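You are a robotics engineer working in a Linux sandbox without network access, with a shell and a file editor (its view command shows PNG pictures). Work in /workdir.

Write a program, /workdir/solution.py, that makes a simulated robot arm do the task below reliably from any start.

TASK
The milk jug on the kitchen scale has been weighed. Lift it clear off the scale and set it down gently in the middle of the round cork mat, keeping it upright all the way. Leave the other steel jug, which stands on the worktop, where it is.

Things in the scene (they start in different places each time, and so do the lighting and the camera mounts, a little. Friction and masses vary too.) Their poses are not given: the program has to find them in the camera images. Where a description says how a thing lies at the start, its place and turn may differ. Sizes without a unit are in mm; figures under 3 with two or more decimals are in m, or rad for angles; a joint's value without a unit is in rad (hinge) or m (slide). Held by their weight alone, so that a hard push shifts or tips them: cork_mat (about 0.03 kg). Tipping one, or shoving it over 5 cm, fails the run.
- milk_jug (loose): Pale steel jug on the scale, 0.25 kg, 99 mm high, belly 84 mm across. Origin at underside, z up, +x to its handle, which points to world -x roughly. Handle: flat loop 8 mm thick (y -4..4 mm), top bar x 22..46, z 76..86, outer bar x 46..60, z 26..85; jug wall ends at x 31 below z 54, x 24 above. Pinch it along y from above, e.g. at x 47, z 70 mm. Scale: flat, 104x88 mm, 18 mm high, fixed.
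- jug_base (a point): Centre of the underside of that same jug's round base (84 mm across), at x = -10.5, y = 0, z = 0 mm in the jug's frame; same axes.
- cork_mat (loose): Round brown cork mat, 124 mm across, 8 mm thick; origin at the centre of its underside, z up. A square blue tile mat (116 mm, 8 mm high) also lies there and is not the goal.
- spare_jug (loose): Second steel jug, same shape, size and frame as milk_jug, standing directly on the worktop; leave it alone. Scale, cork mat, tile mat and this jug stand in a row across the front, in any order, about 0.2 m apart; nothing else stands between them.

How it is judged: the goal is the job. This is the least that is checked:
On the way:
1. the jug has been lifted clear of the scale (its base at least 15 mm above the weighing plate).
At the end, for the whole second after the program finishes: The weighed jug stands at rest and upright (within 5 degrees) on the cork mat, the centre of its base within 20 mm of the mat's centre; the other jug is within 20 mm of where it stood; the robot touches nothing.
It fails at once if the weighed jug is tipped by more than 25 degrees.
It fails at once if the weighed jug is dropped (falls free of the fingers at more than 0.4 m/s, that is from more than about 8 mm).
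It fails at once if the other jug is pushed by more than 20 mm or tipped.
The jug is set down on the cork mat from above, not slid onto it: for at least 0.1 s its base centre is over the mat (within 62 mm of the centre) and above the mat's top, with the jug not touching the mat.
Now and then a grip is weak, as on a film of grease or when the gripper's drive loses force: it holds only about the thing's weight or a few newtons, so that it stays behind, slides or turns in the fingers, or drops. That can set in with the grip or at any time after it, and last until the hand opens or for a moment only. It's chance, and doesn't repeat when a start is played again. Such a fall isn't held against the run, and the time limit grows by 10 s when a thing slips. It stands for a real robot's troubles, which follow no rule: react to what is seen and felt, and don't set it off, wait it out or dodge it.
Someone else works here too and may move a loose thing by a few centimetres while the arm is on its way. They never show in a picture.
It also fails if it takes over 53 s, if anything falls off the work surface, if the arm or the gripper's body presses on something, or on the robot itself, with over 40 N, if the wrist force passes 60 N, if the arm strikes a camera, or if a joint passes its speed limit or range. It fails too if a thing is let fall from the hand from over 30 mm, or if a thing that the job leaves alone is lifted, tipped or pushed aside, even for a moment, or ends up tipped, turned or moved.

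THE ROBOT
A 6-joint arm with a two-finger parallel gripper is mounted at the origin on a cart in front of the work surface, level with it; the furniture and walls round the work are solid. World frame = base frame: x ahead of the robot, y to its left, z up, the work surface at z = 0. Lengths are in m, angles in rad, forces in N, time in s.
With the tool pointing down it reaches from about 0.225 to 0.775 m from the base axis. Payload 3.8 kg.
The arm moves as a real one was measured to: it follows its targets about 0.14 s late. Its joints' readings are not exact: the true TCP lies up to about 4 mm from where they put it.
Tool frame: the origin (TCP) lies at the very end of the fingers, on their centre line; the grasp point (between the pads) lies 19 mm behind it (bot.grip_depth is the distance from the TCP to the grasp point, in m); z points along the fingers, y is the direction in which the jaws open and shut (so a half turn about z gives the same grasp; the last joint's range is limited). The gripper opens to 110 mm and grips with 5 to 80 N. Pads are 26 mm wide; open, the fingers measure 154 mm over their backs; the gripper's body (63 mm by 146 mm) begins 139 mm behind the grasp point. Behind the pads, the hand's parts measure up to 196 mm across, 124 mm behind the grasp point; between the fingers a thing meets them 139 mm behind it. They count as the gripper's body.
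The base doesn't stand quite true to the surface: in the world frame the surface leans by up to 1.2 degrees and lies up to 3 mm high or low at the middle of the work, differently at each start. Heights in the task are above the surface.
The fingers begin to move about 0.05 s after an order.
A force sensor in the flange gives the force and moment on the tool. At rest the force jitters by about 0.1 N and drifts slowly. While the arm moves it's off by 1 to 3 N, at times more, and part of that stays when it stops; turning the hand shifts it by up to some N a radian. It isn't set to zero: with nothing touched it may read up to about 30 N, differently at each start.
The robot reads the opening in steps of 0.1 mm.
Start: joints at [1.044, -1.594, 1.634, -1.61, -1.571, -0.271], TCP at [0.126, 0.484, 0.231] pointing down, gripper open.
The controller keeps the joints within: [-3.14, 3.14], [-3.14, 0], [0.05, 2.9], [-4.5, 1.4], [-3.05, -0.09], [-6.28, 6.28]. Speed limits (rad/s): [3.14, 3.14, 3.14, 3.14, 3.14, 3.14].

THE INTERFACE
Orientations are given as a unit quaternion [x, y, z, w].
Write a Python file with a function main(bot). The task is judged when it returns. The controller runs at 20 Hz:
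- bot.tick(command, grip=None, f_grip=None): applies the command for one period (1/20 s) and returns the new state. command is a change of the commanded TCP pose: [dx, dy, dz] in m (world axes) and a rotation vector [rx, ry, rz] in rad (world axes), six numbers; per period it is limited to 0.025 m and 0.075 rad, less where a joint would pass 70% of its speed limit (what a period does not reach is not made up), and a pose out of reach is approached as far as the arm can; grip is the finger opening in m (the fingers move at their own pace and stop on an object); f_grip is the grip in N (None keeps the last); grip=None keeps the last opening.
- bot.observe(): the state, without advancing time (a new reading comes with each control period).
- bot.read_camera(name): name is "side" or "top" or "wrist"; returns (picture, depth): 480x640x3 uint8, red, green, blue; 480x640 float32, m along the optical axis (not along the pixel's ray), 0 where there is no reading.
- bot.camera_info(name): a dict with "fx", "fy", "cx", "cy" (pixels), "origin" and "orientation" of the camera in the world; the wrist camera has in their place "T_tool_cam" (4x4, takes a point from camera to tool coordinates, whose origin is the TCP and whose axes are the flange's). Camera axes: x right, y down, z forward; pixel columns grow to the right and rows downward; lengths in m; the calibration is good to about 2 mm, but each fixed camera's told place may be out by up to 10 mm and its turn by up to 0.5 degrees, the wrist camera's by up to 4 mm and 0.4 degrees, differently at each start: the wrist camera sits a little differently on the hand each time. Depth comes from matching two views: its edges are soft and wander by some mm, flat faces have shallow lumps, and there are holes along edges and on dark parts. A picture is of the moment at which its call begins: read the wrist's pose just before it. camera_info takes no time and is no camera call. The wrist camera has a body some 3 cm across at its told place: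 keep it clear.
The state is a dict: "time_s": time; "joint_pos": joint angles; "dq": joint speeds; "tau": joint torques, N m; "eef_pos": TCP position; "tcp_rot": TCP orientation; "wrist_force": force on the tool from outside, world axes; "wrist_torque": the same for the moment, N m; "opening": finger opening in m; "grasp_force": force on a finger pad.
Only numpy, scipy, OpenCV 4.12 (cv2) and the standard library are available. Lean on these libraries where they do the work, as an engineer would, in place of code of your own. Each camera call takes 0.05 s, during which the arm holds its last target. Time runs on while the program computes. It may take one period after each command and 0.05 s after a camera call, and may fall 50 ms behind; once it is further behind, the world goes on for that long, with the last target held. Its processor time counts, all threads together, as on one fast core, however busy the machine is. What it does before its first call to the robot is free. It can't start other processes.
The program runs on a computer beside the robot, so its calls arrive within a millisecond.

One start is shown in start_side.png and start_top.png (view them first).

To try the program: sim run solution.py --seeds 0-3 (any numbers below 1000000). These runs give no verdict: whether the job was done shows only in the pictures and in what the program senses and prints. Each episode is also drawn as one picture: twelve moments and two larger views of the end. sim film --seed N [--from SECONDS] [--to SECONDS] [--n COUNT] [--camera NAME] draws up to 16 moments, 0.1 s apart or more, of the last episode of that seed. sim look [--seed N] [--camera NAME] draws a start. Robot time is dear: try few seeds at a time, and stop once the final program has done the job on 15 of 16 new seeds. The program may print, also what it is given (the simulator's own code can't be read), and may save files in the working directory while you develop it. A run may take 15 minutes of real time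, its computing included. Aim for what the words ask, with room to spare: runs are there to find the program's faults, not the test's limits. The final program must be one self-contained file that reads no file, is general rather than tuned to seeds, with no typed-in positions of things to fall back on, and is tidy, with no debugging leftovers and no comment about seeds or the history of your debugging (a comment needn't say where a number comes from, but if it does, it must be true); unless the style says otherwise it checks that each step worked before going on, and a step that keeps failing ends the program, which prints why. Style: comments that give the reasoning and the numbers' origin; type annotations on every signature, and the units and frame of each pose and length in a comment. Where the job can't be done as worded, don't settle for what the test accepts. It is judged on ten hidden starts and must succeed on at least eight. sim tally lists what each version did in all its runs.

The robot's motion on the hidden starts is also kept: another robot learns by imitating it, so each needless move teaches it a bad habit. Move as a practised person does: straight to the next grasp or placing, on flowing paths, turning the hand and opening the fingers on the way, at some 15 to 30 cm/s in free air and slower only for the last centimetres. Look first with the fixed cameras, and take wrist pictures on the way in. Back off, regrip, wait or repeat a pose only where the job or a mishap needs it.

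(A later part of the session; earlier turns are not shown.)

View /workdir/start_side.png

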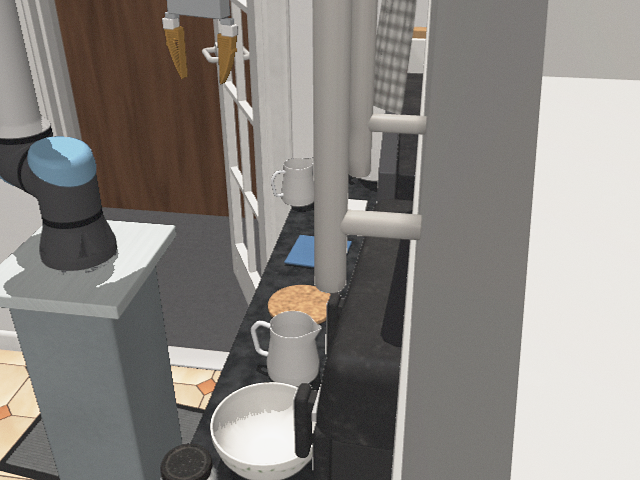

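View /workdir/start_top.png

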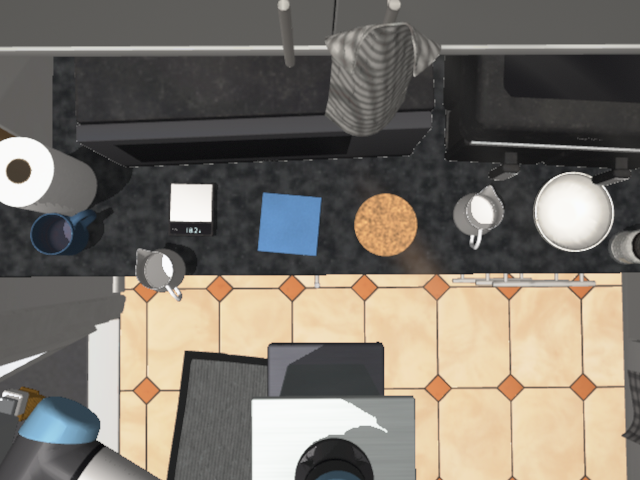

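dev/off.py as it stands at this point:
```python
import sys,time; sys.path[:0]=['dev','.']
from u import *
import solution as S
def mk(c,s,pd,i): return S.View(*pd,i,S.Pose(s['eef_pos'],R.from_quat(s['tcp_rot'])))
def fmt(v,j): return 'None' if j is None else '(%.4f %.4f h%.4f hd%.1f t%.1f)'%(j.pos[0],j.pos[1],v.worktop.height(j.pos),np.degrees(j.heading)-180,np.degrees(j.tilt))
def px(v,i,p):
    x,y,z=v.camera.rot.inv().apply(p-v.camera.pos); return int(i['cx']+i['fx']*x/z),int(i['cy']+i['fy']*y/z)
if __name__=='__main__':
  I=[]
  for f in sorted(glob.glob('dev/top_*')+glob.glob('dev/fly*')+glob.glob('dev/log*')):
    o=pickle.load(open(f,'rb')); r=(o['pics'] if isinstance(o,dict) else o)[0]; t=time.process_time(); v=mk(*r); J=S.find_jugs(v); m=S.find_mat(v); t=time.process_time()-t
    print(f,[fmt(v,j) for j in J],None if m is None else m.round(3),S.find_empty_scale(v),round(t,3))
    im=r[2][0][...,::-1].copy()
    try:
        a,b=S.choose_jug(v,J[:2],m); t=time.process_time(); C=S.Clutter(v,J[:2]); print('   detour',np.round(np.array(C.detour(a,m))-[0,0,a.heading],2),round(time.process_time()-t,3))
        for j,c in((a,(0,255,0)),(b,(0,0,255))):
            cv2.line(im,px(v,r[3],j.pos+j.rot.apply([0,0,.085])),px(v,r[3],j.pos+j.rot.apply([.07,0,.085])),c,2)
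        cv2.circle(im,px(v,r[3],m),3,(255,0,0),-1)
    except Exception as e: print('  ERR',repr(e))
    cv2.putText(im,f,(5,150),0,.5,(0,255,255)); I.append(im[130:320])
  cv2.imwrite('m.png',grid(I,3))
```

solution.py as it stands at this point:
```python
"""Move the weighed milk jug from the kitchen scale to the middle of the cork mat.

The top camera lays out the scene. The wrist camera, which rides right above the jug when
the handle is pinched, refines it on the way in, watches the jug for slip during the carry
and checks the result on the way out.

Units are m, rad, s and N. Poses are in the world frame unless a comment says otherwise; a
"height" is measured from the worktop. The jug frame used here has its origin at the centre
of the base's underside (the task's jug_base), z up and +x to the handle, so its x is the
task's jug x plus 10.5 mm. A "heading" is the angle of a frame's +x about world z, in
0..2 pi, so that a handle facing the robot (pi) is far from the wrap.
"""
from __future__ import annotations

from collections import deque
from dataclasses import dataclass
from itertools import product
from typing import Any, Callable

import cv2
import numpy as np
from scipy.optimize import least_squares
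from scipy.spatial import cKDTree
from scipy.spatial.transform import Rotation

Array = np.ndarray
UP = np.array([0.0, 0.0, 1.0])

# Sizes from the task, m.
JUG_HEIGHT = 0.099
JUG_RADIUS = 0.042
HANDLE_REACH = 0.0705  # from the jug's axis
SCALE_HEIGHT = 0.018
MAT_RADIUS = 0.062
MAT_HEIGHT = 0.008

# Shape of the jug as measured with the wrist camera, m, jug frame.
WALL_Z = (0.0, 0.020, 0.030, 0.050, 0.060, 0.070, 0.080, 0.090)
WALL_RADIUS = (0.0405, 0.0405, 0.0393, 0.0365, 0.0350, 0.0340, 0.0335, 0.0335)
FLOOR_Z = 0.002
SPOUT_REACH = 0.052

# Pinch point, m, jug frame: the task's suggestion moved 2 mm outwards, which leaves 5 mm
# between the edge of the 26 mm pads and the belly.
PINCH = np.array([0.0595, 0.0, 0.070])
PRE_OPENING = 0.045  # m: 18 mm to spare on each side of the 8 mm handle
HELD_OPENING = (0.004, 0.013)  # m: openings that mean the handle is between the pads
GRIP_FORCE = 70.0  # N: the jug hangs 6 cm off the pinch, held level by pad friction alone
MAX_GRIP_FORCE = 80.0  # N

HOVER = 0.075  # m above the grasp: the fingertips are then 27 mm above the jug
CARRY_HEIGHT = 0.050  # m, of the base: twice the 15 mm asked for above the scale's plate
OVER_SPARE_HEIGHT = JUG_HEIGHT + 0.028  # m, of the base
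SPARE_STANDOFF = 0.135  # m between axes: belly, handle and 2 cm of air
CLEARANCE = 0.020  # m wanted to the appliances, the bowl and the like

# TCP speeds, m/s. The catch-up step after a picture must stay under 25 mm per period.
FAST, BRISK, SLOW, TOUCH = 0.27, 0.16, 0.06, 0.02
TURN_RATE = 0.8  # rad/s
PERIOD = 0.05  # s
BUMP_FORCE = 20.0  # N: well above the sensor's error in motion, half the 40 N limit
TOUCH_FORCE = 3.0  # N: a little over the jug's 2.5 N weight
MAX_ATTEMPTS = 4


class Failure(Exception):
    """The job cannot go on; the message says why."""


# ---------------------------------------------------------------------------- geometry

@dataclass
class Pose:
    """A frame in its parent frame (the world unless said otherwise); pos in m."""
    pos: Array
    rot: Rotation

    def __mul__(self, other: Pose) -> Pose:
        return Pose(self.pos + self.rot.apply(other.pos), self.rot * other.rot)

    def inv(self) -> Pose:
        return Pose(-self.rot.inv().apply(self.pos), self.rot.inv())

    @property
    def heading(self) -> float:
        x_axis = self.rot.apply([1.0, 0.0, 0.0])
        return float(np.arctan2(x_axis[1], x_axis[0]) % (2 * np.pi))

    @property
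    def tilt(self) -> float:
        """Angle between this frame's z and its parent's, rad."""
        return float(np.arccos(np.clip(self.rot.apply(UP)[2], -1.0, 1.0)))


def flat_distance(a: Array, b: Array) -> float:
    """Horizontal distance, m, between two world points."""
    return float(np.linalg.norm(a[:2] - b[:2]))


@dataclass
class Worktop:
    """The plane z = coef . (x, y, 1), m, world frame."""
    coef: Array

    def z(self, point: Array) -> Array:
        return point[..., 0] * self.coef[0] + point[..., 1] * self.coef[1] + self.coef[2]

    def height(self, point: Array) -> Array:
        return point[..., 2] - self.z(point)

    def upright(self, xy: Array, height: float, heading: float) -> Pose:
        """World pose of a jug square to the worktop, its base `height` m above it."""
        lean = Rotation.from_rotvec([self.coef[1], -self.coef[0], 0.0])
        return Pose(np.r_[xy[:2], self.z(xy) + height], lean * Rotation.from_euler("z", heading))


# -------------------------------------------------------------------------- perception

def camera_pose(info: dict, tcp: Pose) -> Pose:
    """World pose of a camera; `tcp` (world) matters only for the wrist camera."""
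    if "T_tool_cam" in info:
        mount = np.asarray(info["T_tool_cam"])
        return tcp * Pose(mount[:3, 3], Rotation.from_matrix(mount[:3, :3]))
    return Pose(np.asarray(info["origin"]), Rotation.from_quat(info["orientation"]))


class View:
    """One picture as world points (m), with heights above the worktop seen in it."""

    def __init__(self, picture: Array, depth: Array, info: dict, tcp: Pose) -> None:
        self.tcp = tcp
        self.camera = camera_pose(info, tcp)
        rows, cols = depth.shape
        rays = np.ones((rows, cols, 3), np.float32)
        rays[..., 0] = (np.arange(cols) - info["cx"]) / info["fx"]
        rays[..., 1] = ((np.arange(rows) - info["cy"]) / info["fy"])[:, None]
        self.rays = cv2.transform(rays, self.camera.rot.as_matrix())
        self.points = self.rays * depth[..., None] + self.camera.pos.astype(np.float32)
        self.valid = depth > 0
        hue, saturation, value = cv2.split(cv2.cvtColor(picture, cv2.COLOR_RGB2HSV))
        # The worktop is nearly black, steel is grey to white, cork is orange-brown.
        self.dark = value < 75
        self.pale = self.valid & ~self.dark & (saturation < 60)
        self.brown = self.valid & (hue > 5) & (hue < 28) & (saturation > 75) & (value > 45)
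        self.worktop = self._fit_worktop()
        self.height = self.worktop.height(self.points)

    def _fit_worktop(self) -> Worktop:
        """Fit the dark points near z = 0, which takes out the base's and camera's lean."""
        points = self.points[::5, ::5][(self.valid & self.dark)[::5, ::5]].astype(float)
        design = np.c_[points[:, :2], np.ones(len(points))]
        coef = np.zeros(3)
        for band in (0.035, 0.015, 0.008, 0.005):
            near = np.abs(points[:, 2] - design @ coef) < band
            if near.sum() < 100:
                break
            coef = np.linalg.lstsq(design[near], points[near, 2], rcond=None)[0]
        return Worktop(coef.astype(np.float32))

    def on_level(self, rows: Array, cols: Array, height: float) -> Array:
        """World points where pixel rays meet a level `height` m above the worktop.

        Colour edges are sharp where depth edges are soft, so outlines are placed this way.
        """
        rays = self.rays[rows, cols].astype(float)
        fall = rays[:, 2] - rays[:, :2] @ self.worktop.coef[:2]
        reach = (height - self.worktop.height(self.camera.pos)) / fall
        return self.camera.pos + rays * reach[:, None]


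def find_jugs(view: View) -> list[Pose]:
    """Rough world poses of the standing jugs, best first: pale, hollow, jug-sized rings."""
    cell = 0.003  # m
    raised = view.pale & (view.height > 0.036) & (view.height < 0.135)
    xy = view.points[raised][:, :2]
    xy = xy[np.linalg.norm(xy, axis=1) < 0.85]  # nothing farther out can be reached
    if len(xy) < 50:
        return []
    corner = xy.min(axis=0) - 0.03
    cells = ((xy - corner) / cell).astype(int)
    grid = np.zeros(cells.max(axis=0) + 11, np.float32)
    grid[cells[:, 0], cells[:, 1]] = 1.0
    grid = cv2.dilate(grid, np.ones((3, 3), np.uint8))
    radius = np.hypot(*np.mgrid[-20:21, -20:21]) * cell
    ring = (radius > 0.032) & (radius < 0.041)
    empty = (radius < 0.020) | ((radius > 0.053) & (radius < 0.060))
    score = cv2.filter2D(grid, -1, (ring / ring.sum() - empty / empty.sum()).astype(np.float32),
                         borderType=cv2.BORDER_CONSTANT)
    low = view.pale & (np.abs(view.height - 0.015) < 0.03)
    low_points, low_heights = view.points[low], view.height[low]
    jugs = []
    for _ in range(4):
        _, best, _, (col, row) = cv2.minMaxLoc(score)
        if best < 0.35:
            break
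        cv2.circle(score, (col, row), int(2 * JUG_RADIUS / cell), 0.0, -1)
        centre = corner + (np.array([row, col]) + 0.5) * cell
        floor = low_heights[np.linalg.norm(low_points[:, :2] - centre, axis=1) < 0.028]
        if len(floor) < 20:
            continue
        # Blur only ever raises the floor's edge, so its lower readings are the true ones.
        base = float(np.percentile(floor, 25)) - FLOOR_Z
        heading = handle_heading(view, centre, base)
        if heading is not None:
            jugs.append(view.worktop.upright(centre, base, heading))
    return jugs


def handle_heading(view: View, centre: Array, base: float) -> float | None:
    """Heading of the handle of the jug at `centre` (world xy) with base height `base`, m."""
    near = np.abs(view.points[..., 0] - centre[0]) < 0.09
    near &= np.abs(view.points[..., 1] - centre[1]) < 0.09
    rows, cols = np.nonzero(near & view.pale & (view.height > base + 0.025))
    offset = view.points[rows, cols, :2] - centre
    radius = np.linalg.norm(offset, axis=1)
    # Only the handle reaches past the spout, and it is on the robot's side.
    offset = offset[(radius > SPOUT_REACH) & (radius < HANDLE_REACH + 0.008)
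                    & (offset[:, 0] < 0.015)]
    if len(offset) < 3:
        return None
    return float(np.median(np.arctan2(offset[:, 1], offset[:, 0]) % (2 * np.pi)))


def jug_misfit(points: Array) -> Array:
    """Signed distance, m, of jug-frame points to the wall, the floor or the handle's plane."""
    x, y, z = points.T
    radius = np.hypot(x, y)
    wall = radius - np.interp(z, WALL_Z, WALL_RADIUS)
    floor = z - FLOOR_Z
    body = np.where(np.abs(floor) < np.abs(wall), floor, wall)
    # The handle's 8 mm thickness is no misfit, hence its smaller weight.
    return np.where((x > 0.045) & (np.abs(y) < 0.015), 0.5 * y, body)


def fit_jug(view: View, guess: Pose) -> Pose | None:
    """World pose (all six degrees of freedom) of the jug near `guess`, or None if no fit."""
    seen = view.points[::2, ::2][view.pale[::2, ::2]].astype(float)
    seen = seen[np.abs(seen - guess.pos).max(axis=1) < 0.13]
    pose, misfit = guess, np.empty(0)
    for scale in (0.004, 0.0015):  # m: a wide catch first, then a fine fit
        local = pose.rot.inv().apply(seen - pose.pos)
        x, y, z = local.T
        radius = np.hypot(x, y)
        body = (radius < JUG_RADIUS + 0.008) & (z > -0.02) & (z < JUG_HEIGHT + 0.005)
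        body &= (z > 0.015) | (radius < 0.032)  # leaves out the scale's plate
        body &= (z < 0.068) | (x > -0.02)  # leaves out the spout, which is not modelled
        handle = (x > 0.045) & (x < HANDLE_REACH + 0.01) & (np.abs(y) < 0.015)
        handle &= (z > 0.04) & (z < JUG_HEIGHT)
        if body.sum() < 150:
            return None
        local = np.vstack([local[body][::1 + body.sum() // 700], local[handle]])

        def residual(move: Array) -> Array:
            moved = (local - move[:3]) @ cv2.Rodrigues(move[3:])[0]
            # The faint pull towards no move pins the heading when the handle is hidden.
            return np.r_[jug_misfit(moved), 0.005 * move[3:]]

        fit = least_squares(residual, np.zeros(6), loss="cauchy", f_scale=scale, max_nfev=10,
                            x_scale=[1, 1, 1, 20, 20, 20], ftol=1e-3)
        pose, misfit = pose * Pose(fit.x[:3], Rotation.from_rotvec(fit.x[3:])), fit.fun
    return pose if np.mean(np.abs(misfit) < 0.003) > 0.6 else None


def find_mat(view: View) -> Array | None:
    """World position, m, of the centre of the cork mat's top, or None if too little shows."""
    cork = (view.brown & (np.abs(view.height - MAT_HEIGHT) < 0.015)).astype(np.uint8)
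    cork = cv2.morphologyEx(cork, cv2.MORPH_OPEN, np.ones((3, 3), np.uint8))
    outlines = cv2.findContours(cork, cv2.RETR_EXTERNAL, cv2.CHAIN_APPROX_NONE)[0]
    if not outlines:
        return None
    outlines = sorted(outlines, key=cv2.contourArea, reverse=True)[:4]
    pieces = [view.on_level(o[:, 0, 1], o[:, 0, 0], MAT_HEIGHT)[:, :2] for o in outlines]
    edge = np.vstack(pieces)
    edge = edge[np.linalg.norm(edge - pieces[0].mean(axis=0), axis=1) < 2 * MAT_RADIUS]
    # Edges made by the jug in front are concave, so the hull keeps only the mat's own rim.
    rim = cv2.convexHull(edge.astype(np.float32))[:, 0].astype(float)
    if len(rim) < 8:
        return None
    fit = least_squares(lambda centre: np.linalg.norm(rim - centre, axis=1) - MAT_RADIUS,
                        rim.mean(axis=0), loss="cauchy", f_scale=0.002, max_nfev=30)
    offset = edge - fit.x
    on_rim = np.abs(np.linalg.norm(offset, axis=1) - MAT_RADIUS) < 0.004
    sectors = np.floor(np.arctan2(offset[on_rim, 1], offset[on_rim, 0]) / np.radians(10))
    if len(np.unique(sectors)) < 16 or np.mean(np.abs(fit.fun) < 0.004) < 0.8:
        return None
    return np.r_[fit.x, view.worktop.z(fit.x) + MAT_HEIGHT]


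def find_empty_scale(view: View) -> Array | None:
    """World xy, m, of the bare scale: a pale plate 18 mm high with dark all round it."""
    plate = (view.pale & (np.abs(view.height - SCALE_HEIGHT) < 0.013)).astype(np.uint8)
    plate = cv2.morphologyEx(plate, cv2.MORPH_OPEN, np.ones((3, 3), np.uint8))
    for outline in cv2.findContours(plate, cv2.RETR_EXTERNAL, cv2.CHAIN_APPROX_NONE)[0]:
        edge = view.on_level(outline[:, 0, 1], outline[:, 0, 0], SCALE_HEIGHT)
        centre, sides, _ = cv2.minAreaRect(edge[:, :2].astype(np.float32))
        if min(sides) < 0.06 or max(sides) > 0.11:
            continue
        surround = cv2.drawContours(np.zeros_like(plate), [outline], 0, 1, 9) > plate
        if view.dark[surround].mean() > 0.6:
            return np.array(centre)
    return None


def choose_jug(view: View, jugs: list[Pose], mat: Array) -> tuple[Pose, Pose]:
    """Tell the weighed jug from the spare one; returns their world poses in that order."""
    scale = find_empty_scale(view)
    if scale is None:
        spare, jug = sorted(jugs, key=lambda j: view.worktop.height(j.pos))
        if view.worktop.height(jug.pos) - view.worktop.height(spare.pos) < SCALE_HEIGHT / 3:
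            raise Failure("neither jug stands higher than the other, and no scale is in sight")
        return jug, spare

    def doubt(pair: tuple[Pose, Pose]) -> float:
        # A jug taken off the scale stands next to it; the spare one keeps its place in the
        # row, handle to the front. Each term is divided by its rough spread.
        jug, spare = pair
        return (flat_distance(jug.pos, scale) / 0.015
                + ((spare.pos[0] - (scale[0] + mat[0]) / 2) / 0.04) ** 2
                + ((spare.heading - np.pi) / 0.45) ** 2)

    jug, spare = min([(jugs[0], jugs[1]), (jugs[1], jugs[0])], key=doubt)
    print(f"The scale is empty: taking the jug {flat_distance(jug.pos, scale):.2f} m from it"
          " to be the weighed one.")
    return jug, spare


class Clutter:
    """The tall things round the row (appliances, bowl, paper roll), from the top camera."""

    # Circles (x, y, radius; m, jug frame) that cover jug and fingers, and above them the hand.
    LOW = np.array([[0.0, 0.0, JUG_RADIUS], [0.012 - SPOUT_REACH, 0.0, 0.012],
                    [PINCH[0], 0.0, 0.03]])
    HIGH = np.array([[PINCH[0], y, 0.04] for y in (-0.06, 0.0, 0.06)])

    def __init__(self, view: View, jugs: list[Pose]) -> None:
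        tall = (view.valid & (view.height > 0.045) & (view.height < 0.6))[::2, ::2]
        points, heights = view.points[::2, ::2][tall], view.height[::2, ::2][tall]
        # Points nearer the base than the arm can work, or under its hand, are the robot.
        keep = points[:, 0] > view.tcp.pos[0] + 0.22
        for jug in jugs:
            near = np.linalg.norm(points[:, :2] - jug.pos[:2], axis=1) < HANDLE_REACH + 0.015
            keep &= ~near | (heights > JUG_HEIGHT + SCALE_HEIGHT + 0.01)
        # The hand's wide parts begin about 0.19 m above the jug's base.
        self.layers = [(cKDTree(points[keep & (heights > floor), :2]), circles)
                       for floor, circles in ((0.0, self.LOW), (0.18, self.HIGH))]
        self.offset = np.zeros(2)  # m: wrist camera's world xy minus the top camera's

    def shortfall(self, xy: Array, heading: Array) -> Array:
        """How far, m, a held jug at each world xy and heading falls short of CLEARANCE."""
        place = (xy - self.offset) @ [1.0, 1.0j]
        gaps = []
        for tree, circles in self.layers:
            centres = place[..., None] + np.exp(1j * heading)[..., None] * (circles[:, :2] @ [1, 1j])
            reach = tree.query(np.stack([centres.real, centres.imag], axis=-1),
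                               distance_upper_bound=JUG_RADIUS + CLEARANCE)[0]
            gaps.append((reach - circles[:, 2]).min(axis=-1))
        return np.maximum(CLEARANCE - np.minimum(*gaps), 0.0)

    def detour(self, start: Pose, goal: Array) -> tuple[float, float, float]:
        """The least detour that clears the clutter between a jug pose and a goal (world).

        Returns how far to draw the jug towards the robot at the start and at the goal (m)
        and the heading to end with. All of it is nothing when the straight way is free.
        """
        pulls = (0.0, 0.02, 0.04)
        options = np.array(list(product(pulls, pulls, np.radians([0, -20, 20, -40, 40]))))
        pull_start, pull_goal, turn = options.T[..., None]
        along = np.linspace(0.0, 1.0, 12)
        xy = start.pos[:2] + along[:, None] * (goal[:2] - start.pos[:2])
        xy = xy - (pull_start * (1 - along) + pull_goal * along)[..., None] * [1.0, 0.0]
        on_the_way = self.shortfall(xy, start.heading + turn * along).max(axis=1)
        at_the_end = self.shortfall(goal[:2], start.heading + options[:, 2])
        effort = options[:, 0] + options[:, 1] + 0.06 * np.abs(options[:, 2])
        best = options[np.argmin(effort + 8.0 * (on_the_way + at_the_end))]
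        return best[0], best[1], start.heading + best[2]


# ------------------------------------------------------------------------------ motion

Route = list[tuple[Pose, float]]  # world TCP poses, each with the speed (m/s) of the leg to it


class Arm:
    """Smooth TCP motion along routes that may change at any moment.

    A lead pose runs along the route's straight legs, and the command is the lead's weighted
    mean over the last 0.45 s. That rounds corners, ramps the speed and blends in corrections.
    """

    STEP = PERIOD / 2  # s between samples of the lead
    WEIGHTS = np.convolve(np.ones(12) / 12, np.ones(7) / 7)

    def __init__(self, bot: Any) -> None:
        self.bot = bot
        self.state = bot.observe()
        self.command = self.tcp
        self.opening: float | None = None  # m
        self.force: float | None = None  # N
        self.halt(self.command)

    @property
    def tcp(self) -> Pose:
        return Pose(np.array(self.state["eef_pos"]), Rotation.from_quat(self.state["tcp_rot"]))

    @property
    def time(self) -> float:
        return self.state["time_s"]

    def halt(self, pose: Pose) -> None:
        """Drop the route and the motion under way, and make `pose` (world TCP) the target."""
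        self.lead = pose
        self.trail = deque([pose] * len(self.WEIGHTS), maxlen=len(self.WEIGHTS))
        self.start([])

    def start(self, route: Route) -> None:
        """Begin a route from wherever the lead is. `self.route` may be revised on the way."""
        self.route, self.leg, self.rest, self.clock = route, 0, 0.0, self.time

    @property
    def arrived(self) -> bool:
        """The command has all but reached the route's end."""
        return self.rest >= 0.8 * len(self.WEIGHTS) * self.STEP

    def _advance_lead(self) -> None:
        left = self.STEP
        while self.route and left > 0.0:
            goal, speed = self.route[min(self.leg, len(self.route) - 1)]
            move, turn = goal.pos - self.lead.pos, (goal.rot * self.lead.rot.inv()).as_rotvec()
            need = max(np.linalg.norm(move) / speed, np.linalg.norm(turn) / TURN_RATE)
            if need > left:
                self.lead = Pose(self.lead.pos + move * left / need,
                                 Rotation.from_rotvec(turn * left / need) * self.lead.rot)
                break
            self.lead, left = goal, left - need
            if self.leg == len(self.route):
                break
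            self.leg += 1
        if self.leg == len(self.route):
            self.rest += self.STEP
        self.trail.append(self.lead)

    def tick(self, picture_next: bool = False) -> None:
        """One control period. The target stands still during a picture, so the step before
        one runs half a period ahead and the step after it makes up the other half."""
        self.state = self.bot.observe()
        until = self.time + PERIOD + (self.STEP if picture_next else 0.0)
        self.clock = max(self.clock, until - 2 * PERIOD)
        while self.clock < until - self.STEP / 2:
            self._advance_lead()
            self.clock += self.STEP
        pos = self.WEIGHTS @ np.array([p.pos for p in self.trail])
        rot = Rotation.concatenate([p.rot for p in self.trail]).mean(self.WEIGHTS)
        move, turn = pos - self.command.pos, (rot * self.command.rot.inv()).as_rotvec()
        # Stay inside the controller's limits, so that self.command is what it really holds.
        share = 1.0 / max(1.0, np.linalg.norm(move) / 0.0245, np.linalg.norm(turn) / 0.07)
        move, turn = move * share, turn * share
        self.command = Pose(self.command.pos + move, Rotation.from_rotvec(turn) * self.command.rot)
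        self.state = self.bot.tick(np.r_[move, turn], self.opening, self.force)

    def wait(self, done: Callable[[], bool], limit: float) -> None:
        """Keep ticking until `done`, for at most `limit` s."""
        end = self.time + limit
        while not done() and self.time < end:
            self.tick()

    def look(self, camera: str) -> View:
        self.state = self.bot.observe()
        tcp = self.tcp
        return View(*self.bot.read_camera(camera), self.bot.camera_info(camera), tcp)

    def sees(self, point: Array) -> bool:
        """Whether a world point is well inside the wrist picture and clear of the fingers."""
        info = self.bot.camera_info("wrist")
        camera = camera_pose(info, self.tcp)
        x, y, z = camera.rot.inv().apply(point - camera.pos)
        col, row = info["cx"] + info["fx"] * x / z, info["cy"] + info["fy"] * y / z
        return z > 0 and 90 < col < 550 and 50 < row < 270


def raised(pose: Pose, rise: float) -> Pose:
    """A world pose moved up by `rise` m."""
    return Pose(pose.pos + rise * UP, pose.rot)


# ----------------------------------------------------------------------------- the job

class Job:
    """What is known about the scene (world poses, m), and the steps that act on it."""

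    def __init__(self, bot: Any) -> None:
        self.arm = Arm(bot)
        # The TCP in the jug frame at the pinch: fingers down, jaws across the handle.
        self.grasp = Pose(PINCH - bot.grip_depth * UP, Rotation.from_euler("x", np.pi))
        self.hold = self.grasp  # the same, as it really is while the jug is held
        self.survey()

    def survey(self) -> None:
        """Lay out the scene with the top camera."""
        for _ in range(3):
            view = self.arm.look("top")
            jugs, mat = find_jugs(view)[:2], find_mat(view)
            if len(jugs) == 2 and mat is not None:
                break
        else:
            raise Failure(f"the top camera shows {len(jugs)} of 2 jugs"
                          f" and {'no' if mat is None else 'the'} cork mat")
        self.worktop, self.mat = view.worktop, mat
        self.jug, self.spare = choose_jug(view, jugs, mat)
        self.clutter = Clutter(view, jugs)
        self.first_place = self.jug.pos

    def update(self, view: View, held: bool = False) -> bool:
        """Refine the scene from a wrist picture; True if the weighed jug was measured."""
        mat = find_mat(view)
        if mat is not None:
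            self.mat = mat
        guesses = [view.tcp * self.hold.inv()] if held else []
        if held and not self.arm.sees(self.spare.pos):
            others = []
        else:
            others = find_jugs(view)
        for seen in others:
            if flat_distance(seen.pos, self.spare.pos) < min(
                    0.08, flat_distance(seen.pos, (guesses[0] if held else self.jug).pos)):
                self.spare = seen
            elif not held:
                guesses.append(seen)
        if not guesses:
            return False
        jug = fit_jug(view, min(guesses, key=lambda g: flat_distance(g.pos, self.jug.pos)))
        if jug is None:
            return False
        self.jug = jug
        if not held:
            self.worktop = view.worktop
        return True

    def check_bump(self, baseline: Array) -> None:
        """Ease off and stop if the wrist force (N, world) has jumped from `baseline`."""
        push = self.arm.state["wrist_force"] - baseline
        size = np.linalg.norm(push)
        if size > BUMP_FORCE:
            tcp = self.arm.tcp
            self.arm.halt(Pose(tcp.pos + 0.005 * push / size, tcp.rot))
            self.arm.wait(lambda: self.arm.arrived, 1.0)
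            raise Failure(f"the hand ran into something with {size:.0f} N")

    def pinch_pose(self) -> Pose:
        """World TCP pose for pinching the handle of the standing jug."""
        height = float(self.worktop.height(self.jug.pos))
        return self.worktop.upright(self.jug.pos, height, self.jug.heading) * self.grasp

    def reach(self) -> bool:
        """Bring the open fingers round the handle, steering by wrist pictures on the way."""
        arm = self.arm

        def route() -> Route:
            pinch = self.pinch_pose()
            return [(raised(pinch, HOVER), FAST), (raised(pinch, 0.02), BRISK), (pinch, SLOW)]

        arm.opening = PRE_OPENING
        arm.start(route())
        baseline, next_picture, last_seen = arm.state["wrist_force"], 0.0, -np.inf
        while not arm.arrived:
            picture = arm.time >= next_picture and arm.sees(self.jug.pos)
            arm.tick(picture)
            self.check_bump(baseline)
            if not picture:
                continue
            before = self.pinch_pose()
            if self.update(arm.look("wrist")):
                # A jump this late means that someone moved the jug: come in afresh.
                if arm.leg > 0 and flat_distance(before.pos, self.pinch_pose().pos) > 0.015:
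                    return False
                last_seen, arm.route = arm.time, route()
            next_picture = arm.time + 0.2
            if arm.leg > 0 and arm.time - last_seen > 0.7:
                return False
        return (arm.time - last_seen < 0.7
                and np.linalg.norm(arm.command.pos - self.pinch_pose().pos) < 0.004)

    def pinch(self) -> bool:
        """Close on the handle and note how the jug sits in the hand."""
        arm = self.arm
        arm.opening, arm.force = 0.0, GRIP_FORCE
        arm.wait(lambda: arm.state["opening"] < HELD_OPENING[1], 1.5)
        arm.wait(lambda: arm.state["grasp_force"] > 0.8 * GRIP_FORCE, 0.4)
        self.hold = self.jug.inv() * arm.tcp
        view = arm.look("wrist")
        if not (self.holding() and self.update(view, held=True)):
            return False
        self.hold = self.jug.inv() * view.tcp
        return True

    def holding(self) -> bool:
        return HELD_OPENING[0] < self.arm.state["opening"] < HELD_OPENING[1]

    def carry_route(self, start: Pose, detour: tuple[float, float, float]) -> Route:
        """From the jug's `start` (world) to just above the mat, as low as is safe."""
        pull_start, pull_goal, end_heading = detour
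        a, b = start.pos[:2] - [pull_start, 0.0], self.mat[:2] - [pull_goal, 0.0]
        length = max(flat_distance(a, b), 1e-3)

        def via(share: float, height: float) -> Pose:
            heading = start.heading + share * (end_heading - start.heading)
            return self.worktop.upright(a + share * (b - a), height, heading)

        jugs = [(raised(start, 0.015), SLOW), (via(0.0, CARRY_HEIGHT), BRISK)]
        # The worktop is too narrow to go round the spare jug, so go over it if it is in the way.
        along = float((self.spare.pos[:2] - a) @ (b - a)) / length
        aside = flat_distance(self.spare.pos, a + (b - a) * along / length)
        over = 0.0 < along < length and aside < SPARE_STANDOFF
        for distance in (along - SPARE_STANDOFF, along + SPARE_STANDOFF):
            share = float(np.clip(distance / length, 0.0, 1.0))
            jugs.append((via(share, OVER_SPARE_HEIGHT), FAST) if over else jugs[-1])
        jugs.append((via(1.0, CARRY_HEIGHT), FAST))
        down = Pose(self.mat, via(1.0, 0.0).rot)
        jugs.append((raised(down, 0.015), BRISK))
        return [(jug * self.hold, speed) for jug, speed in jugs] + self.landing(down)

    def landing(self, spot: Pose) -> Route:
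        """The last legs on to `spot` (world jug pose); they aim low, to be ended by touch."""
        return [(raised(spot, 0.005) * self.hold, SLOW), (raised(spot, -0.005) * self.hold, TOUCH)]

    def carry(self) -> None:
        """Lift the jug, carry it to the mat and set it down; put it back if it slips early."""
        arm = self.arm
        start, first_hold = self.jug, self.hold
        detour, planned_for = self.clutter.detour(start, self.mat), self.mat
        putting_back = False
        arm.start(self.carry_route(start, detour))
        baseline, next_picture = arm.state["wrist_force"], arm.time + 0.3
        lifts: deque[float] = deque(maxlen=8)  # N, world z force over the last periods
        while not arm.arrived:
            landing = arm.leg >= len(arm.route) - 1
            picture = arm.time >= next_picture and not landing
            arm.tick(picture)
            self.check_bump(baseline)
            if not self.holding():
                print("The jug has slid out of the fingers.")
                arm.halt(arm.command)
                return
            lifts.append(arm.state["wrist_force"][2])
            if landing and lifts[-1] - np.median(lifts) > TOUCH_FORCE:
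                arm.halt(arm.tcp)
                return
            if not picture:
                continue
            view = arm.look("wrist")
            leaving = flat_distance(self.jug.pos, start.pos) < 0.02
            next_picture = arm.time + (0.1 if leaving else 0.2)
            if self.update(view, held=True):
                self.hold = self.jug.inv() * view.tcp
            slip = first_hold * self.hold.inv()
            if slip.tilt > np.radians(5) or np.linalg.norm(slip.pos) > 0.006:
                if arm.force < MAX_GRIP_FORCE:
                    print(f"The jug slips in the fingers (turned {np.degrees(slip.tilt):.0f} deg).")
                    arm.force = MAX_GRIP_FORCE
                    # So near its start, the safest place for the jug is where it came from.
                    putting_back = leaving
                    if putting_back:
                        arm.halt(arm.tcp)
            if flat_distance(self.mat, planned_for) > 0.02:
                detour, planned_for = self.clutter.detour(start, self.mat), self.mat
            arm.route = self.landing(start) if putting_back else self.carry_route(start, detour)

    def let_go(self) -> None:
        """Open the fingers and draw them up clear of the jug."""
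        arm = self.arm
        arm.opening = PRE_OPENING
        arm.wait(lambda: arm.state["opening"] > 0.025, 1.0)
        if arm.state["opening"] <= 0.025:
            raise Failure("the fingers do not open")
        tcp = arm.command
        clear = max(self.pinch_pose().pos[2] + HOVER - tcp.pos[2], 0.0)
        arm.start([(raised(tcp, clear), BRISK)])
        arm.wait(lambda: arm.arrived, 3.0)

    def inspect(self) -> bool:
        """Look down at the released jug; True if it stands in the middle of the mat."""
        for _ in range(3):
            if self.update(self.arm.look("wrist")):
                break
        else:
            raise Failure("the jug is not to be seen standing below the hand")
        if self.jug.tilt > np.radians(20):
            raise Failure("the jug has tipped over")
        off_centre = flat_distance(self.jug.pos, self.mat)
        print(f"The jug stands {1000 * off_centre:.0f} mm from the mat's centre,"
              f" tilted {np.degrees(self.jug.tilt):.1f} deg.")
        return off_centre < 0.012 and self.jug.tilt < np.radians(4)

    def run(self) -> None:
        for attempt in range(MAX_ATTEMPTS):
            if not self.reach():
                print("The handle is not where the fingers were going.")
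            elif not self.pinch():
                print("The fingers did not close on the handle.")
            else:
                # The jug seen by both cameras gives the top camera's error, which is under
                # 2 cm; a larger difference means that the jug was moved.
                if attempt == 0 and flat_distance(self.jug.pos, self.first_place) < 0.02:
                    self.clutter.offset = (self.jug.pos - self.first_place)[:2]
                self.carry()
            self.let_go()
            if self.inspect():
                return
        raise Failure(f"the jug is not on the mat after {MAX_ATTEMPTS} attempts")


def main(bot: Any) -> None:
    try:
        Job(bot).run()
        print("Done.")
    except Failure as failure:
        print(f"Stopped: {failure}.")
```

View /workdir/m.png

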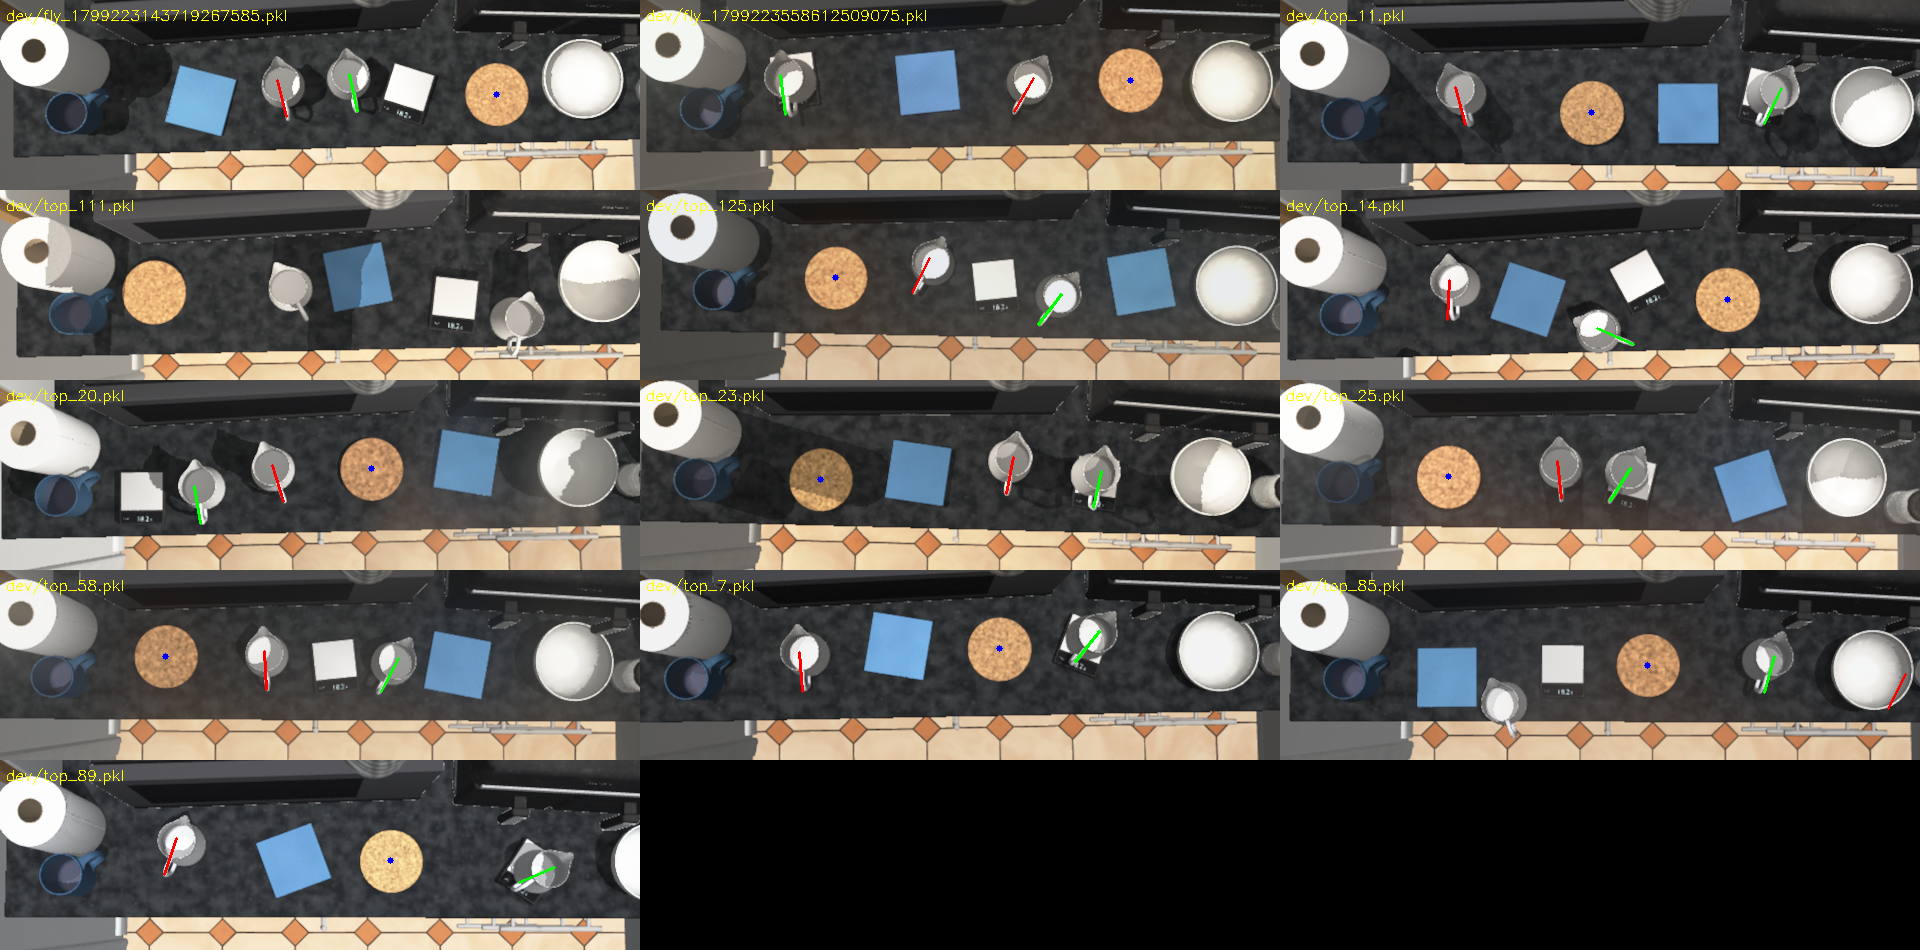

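```bash
cd /workdir; python3 - <<'E'
s=open('solution.py').read()
a=s.index('def find_jugs'); b=s.index('def jug_misfit')
s=s[:a]+'''def find_jugs(view: View) -> list[Pose]:
    """Rough world poses of the standing jugs, best first: pale, hollow, jug-sized rings."""
    cell = 0.003  # m
    steel = view.pale & (view.height > -0.015) & (view.height < 0.135)
    steel &= np.abs(view.points[..., 0]) + np.abs(view.points[..., 1]) < 1.2  # far past reach
    xy, heights = view.points[steel][:, :2], view.height[steel]
    if len(xy) < 50:
        return []
    corner = xy.min(axis=0) - 10 * cell
    cells = ((xy - corner) / cell).astype(int)

    def coverage(above: float, inner: float, outer: float) -> Array:
        """For each cell, the share of a ring round it that has steel higher than `above`, m."""
        grid = np.zeros(cells.max(axis=0) + 11, np.float32)
        grid[tuple(cells[heights > above].T)] = 1.0
        radius = np.hypot(*np.mgrid[-24:25, -24:25]) * cell
        ring = ((radius >= inner) & (radius < outer)).astype(np.float32)
        return cv2.filter2D(cv2.dilate(grid, np.ones((3, 3), np.uint8)), -1, ring / ring.sum(),
                            borderType=cv2.BORDER_CONSTANT)

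    # A wall, open inside, and nothing pale outside it: the last rules out parts of the bowl.
    score = coverage(0.036, 0.032, 0.041) - coverage(0.036, 0.0, 0.02) - coverage(-1.0, 0.06, 0.072)
    jugs = []
    for _ in range(3):
        _, best, _, (col, row) = cv2.minMaxLoc(score)
        if best < 0.35:
            break
        cv2.circle(score, (col, row), int(2 * JUG_RADIUS / cell), 0.0, -1)
        centre = corner + (np.array([row, col]) + 0.5) * cell
        floor = heights[(np.linalg.norm(xy - centre, axis=1) < 0.028) & (heights < 0.045)]
        if len(floor) >= 20:
            # Blur only ever raises the floor's edge, so its lower readings are the true ones.
            base = float(np.percentile(floor, 25)) - FLOOR_Z
            jugs.append(view.worktop.upright(centre, base, np.pi))
    return jugs


def turn_to_handle(view: View, jug: Pose) -> Pose:
    """`jug` (world) turned about its axis to the handle, if that shows on the robot's side."""
    base = float(view.worktop.height(jug.pos))
    points = view.points[view.pale & (view.height > base + 0.03) & (view.height < base + 0.1)]
    # Where the handle overhangs the worktop's edge it has no depth; its top bar is 82 mm up.
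    points = np.vstack([points, view.on_level(*np.nonzero(view.grey & ~view.valid), base + 0.082)])
    offset = (points[:, :2] - jug.pos[:2]) @ [1.0, 1.0j]
    offset = offset[(np.abs(offset) > JUG_RADIUS + 0.005) & (np.abs(offset) < HANDLE_REACH + 0.005)]
    headings = np.pi + np.radians(np.arange(-100.0, 101.0))
    along = offset * np.exp(-1j * headings)[:, None]
    votes = (np.exp(-(along.imag / 0.005) ** 2) * (along.real > 0)).sum(axis=1)
    if votes.max() < 3.0:
        return jug
    return view.worktop.upright(jug.pos, base, headings[np.argmax(votes)])


'''+s[b:]
s=s.replace('''        self.pale = self.valid & ~self.dark & (saturation < 60)
''','''        self.grey = ~self.dark & (saturation < 50)
        self.pale = self.valid & self.grey
''')
s=s.replace('''def fit_jug(view: View, guess: Pose) -> Pose | None:
    """World pose (all six degrees of freedom) of the jug near `guess`, or None if no fit."""
''','''def fit_jug(view: View, guess: Pose, held: bool) -> Pose | None:
    """World pose (all six degrees of freedom) of the jug near `guess`, or None if no fit.

    A held jug keeps the heading of `guess`, as the fingers hide the handle.
    """
''')
s=s.replace('''    for scale in (0.004, 0.0015):  # m: a wide catch first, then a fine fit
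        local''','''    for fine in (False, True):  # a wide catch first, then a fine fit
        if fine and not held:
            pose = turn_to_handle(view, pose)
        local''')
s=s.replace("handle &= (z > 0.04) & (z < JUG_HEIGHT)","handle &= (z > 0.04) & (z < JUG_HEIGHT) & (fine and not held)")
s=s.replace('''loss="cauchy", f_scale=scale, max_nfev=10,
                            x_scale=[1, 1, 1, 20, 20, 20], ftol=1e-3)''','''loss="cauchy", max_nfev=10, ftol=1e-3,
                            f_scale=0.0015 if fine else 0.004, x_scale=[1, 1, 1, 20, 20, 20])''')
s=s.replace("flat_distance(g.pos, self.jug.pos)))","flat_distance(g.pos, self.jug.pos)), held)")
s=s.replace("jugs, mat = find_jugs(view)[:2], find_mat(view)","jugs, mat = [turn_to_handle(view, j) for j in find_jugs(view)[:2]], find_mat(view)")
open('solution.py','w').write(s)
E
sed -i 's/J=S.find_jugs(v); m=/J=[S.turn_to_handle(v,j) for j in S.find_jugs(v)]; m=/' dev/off.py
export OMP_NUM_THREADS=1 OPENBLAS_NUM_THREADS=1; python3 dev/off.py
sed 's/        if best < 0.35:/        print(round(best,2),end=" ")\n&/' solution.py > dev/sdbg.py; python3 -c "
import sys; sys.path[:0]=['dev']
from off import *
import sdbg
for f in sorted(glob.glob('dev/top_*')+glob.glob('dev/fly*')):
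  for r in pickle.load(open(f,'rb')):
    if r[0]!='side' and not (r[0]=='top' and r[1]['time_s']>0):
      v=mk(*r); J=sdbg.find_jugs(v); print(f[4:12],r[0],[fmt(v,S.fit_jug(v,j,False)) for j in J] if r[0]=='wrist' else '')
"
cat > dev/wrap.py <<'E'
import pickle, time, numpy as np, sys, types, os
S=types.ModuleType('S'); sys.modules['S']=S; exec(open('/workdir/solution.py').read(),S.__dict__)
class B:
    def __init__(s,b): s.b=b; s.grip_depth=b.grip_depth; s.pics=[]; s.ticks=[]
    def observe(s): return s.b.observe()
    def camera_info(s,n): return s.b.camera_info(n)
    def read_camera(s,n):
        st=s.b.observe(); r=s.b.read_camera(n); s.pics.append((n,st,r,s.b.camera_info(n))); return r
    def tick(s,c,g=None,f=None):
        st=s.b.tick(c,g,f); s.ticks.append((np.array(c),g,f,st)); return st
def main(bot,cls=B):
    b=cls(bot); ups=[]; U=S.Job.update
    def up(self,view,held=False):
        ok=U(self,view,held); ups.append((b.pics[-1][1]['time_s'],held,ok,self.jug.pos,self.jug.rot.as_quat(),self.mat,self.spare.pos,view.tcp.pos,view.tcp.rot.as_quat(),self.arm.leg)); return ok
    S.Job.update=up
    try: S.main(b)
    finally:
        n='dev/log_%d.pkl'%(time.time_ns()//10**6); print(n, 't=%.2f'%bot.observe()['time_s']); pickle.dump(dict(pics=b.pics,ticks=b.ticks,ups=ups),open(n,'wb'))
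E
cat > dev/show.py <<'E'
import sys; sys.path[:0]=['dev']
from off import *
f=sys.argv[1] if len(sys.argv)>1 and sys.argv[1]!='-' else sorted(glob.glob('dev/log*'))[-1]
o=pickle.load(open(f,'rb')); np.set_printoptions(suppress=True,linewidth=200)
for t,held,ok,jp,jq,m,sp,tp,tq,leg in o['ups']:
    j=S.Pose(jp,R.from_quat(jq)); h=j.inv()*S.Pose(tp,R.from_quat(tq))
    print('%.2f'%t,int(held),int(ok),leg,'jug',(jp*1e3).round(1),'hd%.1f t%.1f'%(np.degrees(j.heading)-180,np.degrees(j.tilt)),'hold',(h.pos*1e3).round(1),(h.rot*R.from_euler('x',np.pi)).as_rotvec(degrees=True).round(1),'mat',(m*1e3).round(1),'sp',(sp*1e3).round())
if len(sys.argv)>2:
  p=o['pics'][0][1]['eef_pos'].copy(); q=p; tq=0; f0=o['pics'][0][1]['wrist_force']
  for c,g,ff,s in o['ticks']:
    p=p+c[:3]; t=s['time_s']
    if float(sys.argv[2])<=t<=float(sys.argv[3]): print('%.2f'%t,(p*1e3).round(1),(s['eef_pos']*1e3).round(1),'v%.0f'%(1e3*np.linalg.norm(s['eef_pos']-q)/(t-tq)),(s['wrist_force']-f0).round(1),s['wrist_torque'].round(2),'%.1f %.1f'%(s['opening']*1e3,s['grasp_force']))
    q=s['eef_pos']; tq=t
I=[]
P=o['pics'][1:]
for k in np.unique(np.linspace(0,len(P)-1,20).astype(int)):
    c,s,(im,d),i=P[k]; im=im[...,::-1].copy(); cv2.putText(im,'%.2f'%s['time_s'],(5,25),0,.9,(0,255,255),2); I.append(im[:400])
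cv2.imwrite('m2.png',grid(I,5,.6))
E
```

View /workdir/m.png

```text
dev/fly_1799223143719267585.pkl ['(0.5337 -0.0076 h-0.0034 hd11.0 t1.0)', '(0.5247 0.1244 h-0.0024 hd12.0 t1.0)'] [ 0.494 -0.301  0.004] [ 0.51235175 -0.12673265] 0.051
The scale is empty: taking the jug 0.12 m from it to be the weighed one.
   detour [0. 0. 0.] 0.012
dev/fly_1799223558612509075.pkl ['(0.5023 -0.0806 h0.0005 hd-32.0 t1.3)', '(0.5143 0.3754 h0.0172 hd14.0 t1.3)', '(0.4663 0.5344 h0.0054 hd46.0 t1.3)'] [ 0.501 -0.273  0.009] None 0.042
   detour [0.   0.02 0.  ] 0.013
dev/top_11.pkl ['(0.5157 0.3123 h-0.0019 hd16.0 t0.8)', '(0.5187 -0.2757 h0.0182 hd-28.0 t0.8)'] [0.478 0.065 0.009] None 0.036
   detour [0.04 0.   0.  ] 0.014
dev/top_111.pkl ['(0.4421 -0.3214 h-0.0009 hd-17.0 t0.7)', '(0.5111 0.1076 h-0.0031 hd25.0 t0.7)'] [ 0.515  0.378 -0.009] [ 0.48533273 -0.20773605] 0.037
The scale is empty: taking the jug 0.12 m from it to be the weighed one.
   detour [0.   0.   0.35] 0.011
dev/top_125.pkl ['(0.4633 -0.1324 h0.0007 hd-36.0 t0.8)', '(0.5263 0.1136 h-0.0001 hd-26.0 t0.8)'] [0.492 0.304 0.016] [ 0.49364179 -0.00825662] 0.035
The scale is empty: taking the jug 0.13 m from it to be the weighed one.
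   detour [0. 0. 0.] 0.012
dev/top_14.pkl ['(0.5236 0.3342 h-0.0043 hd4.0 t0.8)'] [ 0.483 -0.189  0.013] [ 0.53167009 -0.0155022 ] 0.033
  ERR IndexError('list index out of range')
dev/top_20.pkl ['(0.4762 0.2533 h-0.0009 hd7.0 t1.0)', '(0.5122 0.1123 h-0.0048 hd17.0 t1.0)'] [ 0.509 -0.08   0.016] [0.47279942 0.36803979] 0.038
The scale is empty: taking the jug 0.11 m from it to be the weighed one.
   detour [0. 0. 0.] 0.012
dev/top_23.pkl ['(0.5035 -0.2429 h0.0149 hd-15.0 t1.1)', '(0.5275 -0.0779 h-0.0020 hd-11.0 t1.1)'] [0.483 0.296 0.007] None 0.037
   detour [0. 0. 0.] 0.012
dev/top_25.pkl ['(0.4917 -0.0249 h0.0142 hd-36.0 t1.2)', '(0.5067 0.1131 h-0.0021 hd7.0 t1.2)'] [ 0.479  0.328 -0.006] None 0.037
   detour [0. 0. 0.] 0.013
dev/top_58.pkl ['(0.5119 -0.1269 h-0.0025 hd-28.0 t0.7)', '(0.5209 0.1191 h-0.0028 hd1.0 t0.7)'] [0.515 0.319 0.002] [ 0.50983888 -0.00849612] 0.037
The scale is empty: taking the jug 0.12 m from it to be the weighed one.
   detour [0. 0. 0.] 0.012
dev/top_7.pkl ['(0.5144 0.3155 h-0.0004 hd4.0 t1.6)', '(0.5444 -0.2305 h0.0189 hd-41.0 t1.6)'] [ 0.522 -0.054  0.007] None 0.035
   detour [0. 0. 0.] 0.012
dev/top_85.pkl ['(0.5120 -0.2810 h-0.0020 hd-17.0 t0.9)', '(0.4280 0.2320 h-0.0016 hd25.0 t0.9)'] [ 0.502 -0.05  -0.001] [0.503838   0.11772278] 0.036
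The scale is empty: taking the jug 0.14 m from it to be the weighed one.
   detour [0. 0. 0.] 0.012
dev/top_89.pkl ['(0.5413 0.3116 h-0.0001 hd-15.0 t0.8)', '(0.4843 -0.3874 h0.0182 hd-59.0 t0.8)'] [ 0.502 -0.098  0.004] None 0.036
   detour [0. 0. 0.] 0.012
0.6 0.47 0.41 fly_1799 top 
0.37 0.2 fly_1799 wrist ['(0.2871 0.6812 h0.0590 hd32.8 t11.0)']
0.27 fly_1799 wrist []
0.28 fly_1799 wrist []
0.29 fly_1799 wrist []
0.24 fly_1799 wrist []
0.45 0.1 fly_1799 wrist ['(0.5082 0.1167 h0.0000 hd9.1 t1.4)']
0.72 0.27 fly_1799 wrist ['(0.5088 0.1172 h-0.0003 hd7.6 t1.6)']
0.88 0.64 0.14 fly_1799 wrist ['(0.5090 0.1169 h-0.0001 hd8.0 t0.9)', '(0.5206 -0.0097 h0.0001 hd9.0 t1.7)']
0.9 0.83 0.15 fly_1799 wrist ['(0.5102 0.1161 h-0.0001 hd8.8 t0.3)', '(0.5211 -0.0100 h-0.0001 hd8.9 t1.2)']
0.92 0.86 0.12 fly_1799 wrist ['(0.5212 -0.0090 h-0.0002 hd8.2 t1.5)', '(0.5104 0.1173 h-0.0001 hd8.2 t0.6)']
0.93 0.84 0.13 fly_1799 wrist ['(0.5210 -0.0085 h-0.0003 hd8.3 t1.8)', '(0.5099 0.1171 h-0.0001 hd8.4 t0.6)']
0.92 0.83 0.13 fly_1799 wrist ['(0.5212 -0.0087 h-0.0002 hd8.2 t1.4)', '(0.5103 0.1171 h-0.0003 hd8.6 t0.6)']
0.92 0.86 0.17 fly_1799 wrist ['(0.5213 -0.0084 h-0.0002 hd8.8 t1.3)', '(0.5114 0.1177 h-0.0001 hd7.8 t1.0)']
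0.92 0.77 0.15 fly_1799 wrist ['(0.5211 -0.0088 h-0.0002 hd9.1 t1.2)', '(0.5116 0.1177 h-0.0001 hd8.0 t1.2)']
0.92 0.77 0.13 fly_1799 wrist ['(0.5217 -0.0091 h-0.0002 hd9.0 t1.0)', '(0.5115 0.1175 h-0.0001 hd8.4 t1.0)']
0.7 0.62 0.35 fly_1799 top 
0.26 fly_1799 wrist []
0.55 0.11 fly_1799 wrist ['(0.5112 -0.0810 h0.0001 hd-30.4 t1.6)']
0.89 0.27 fly_1799 wrist ['(0.5139 -0.0825 h0.0004 hd-29.2 t0.0)']
0.81 0.2 fly_1799 wrist ['(0.5147 -0.0826 h0.0003 hd-29.2 t0.6)']
0.71 0.2 fly_1799 wrist ['(0.5145 -0.0826 h-0.0000 hd-30.4 t0.1)']
0.42 0.19 fly_1799 wrist ['(0.5153 -0.0821 h0.0004 hd-29.4 t0.5)']
0.17 fly_1799 wrist []
0.26 fly_1799 wrist []
0.84 0.4 0.32 top_11.p top 
0.85 0.47 0.39 top_111. top 
0.8 0.63 0.39 top_125. top 
0.84 0.34 top_14.p top 
0.67 0.39 0.33 top_20.p top 
0.75 0.56 0.3 top_23.p top 
0.82 0.46 0.33 top_25.p top 
0.62 0.55 0.32 top_58.p top 
0.86 0.55 0.31 top_7.pk top 
0.75 0.7 0.3 top_85.p top 
0.75 0.4 0.39 top_89.p top
```

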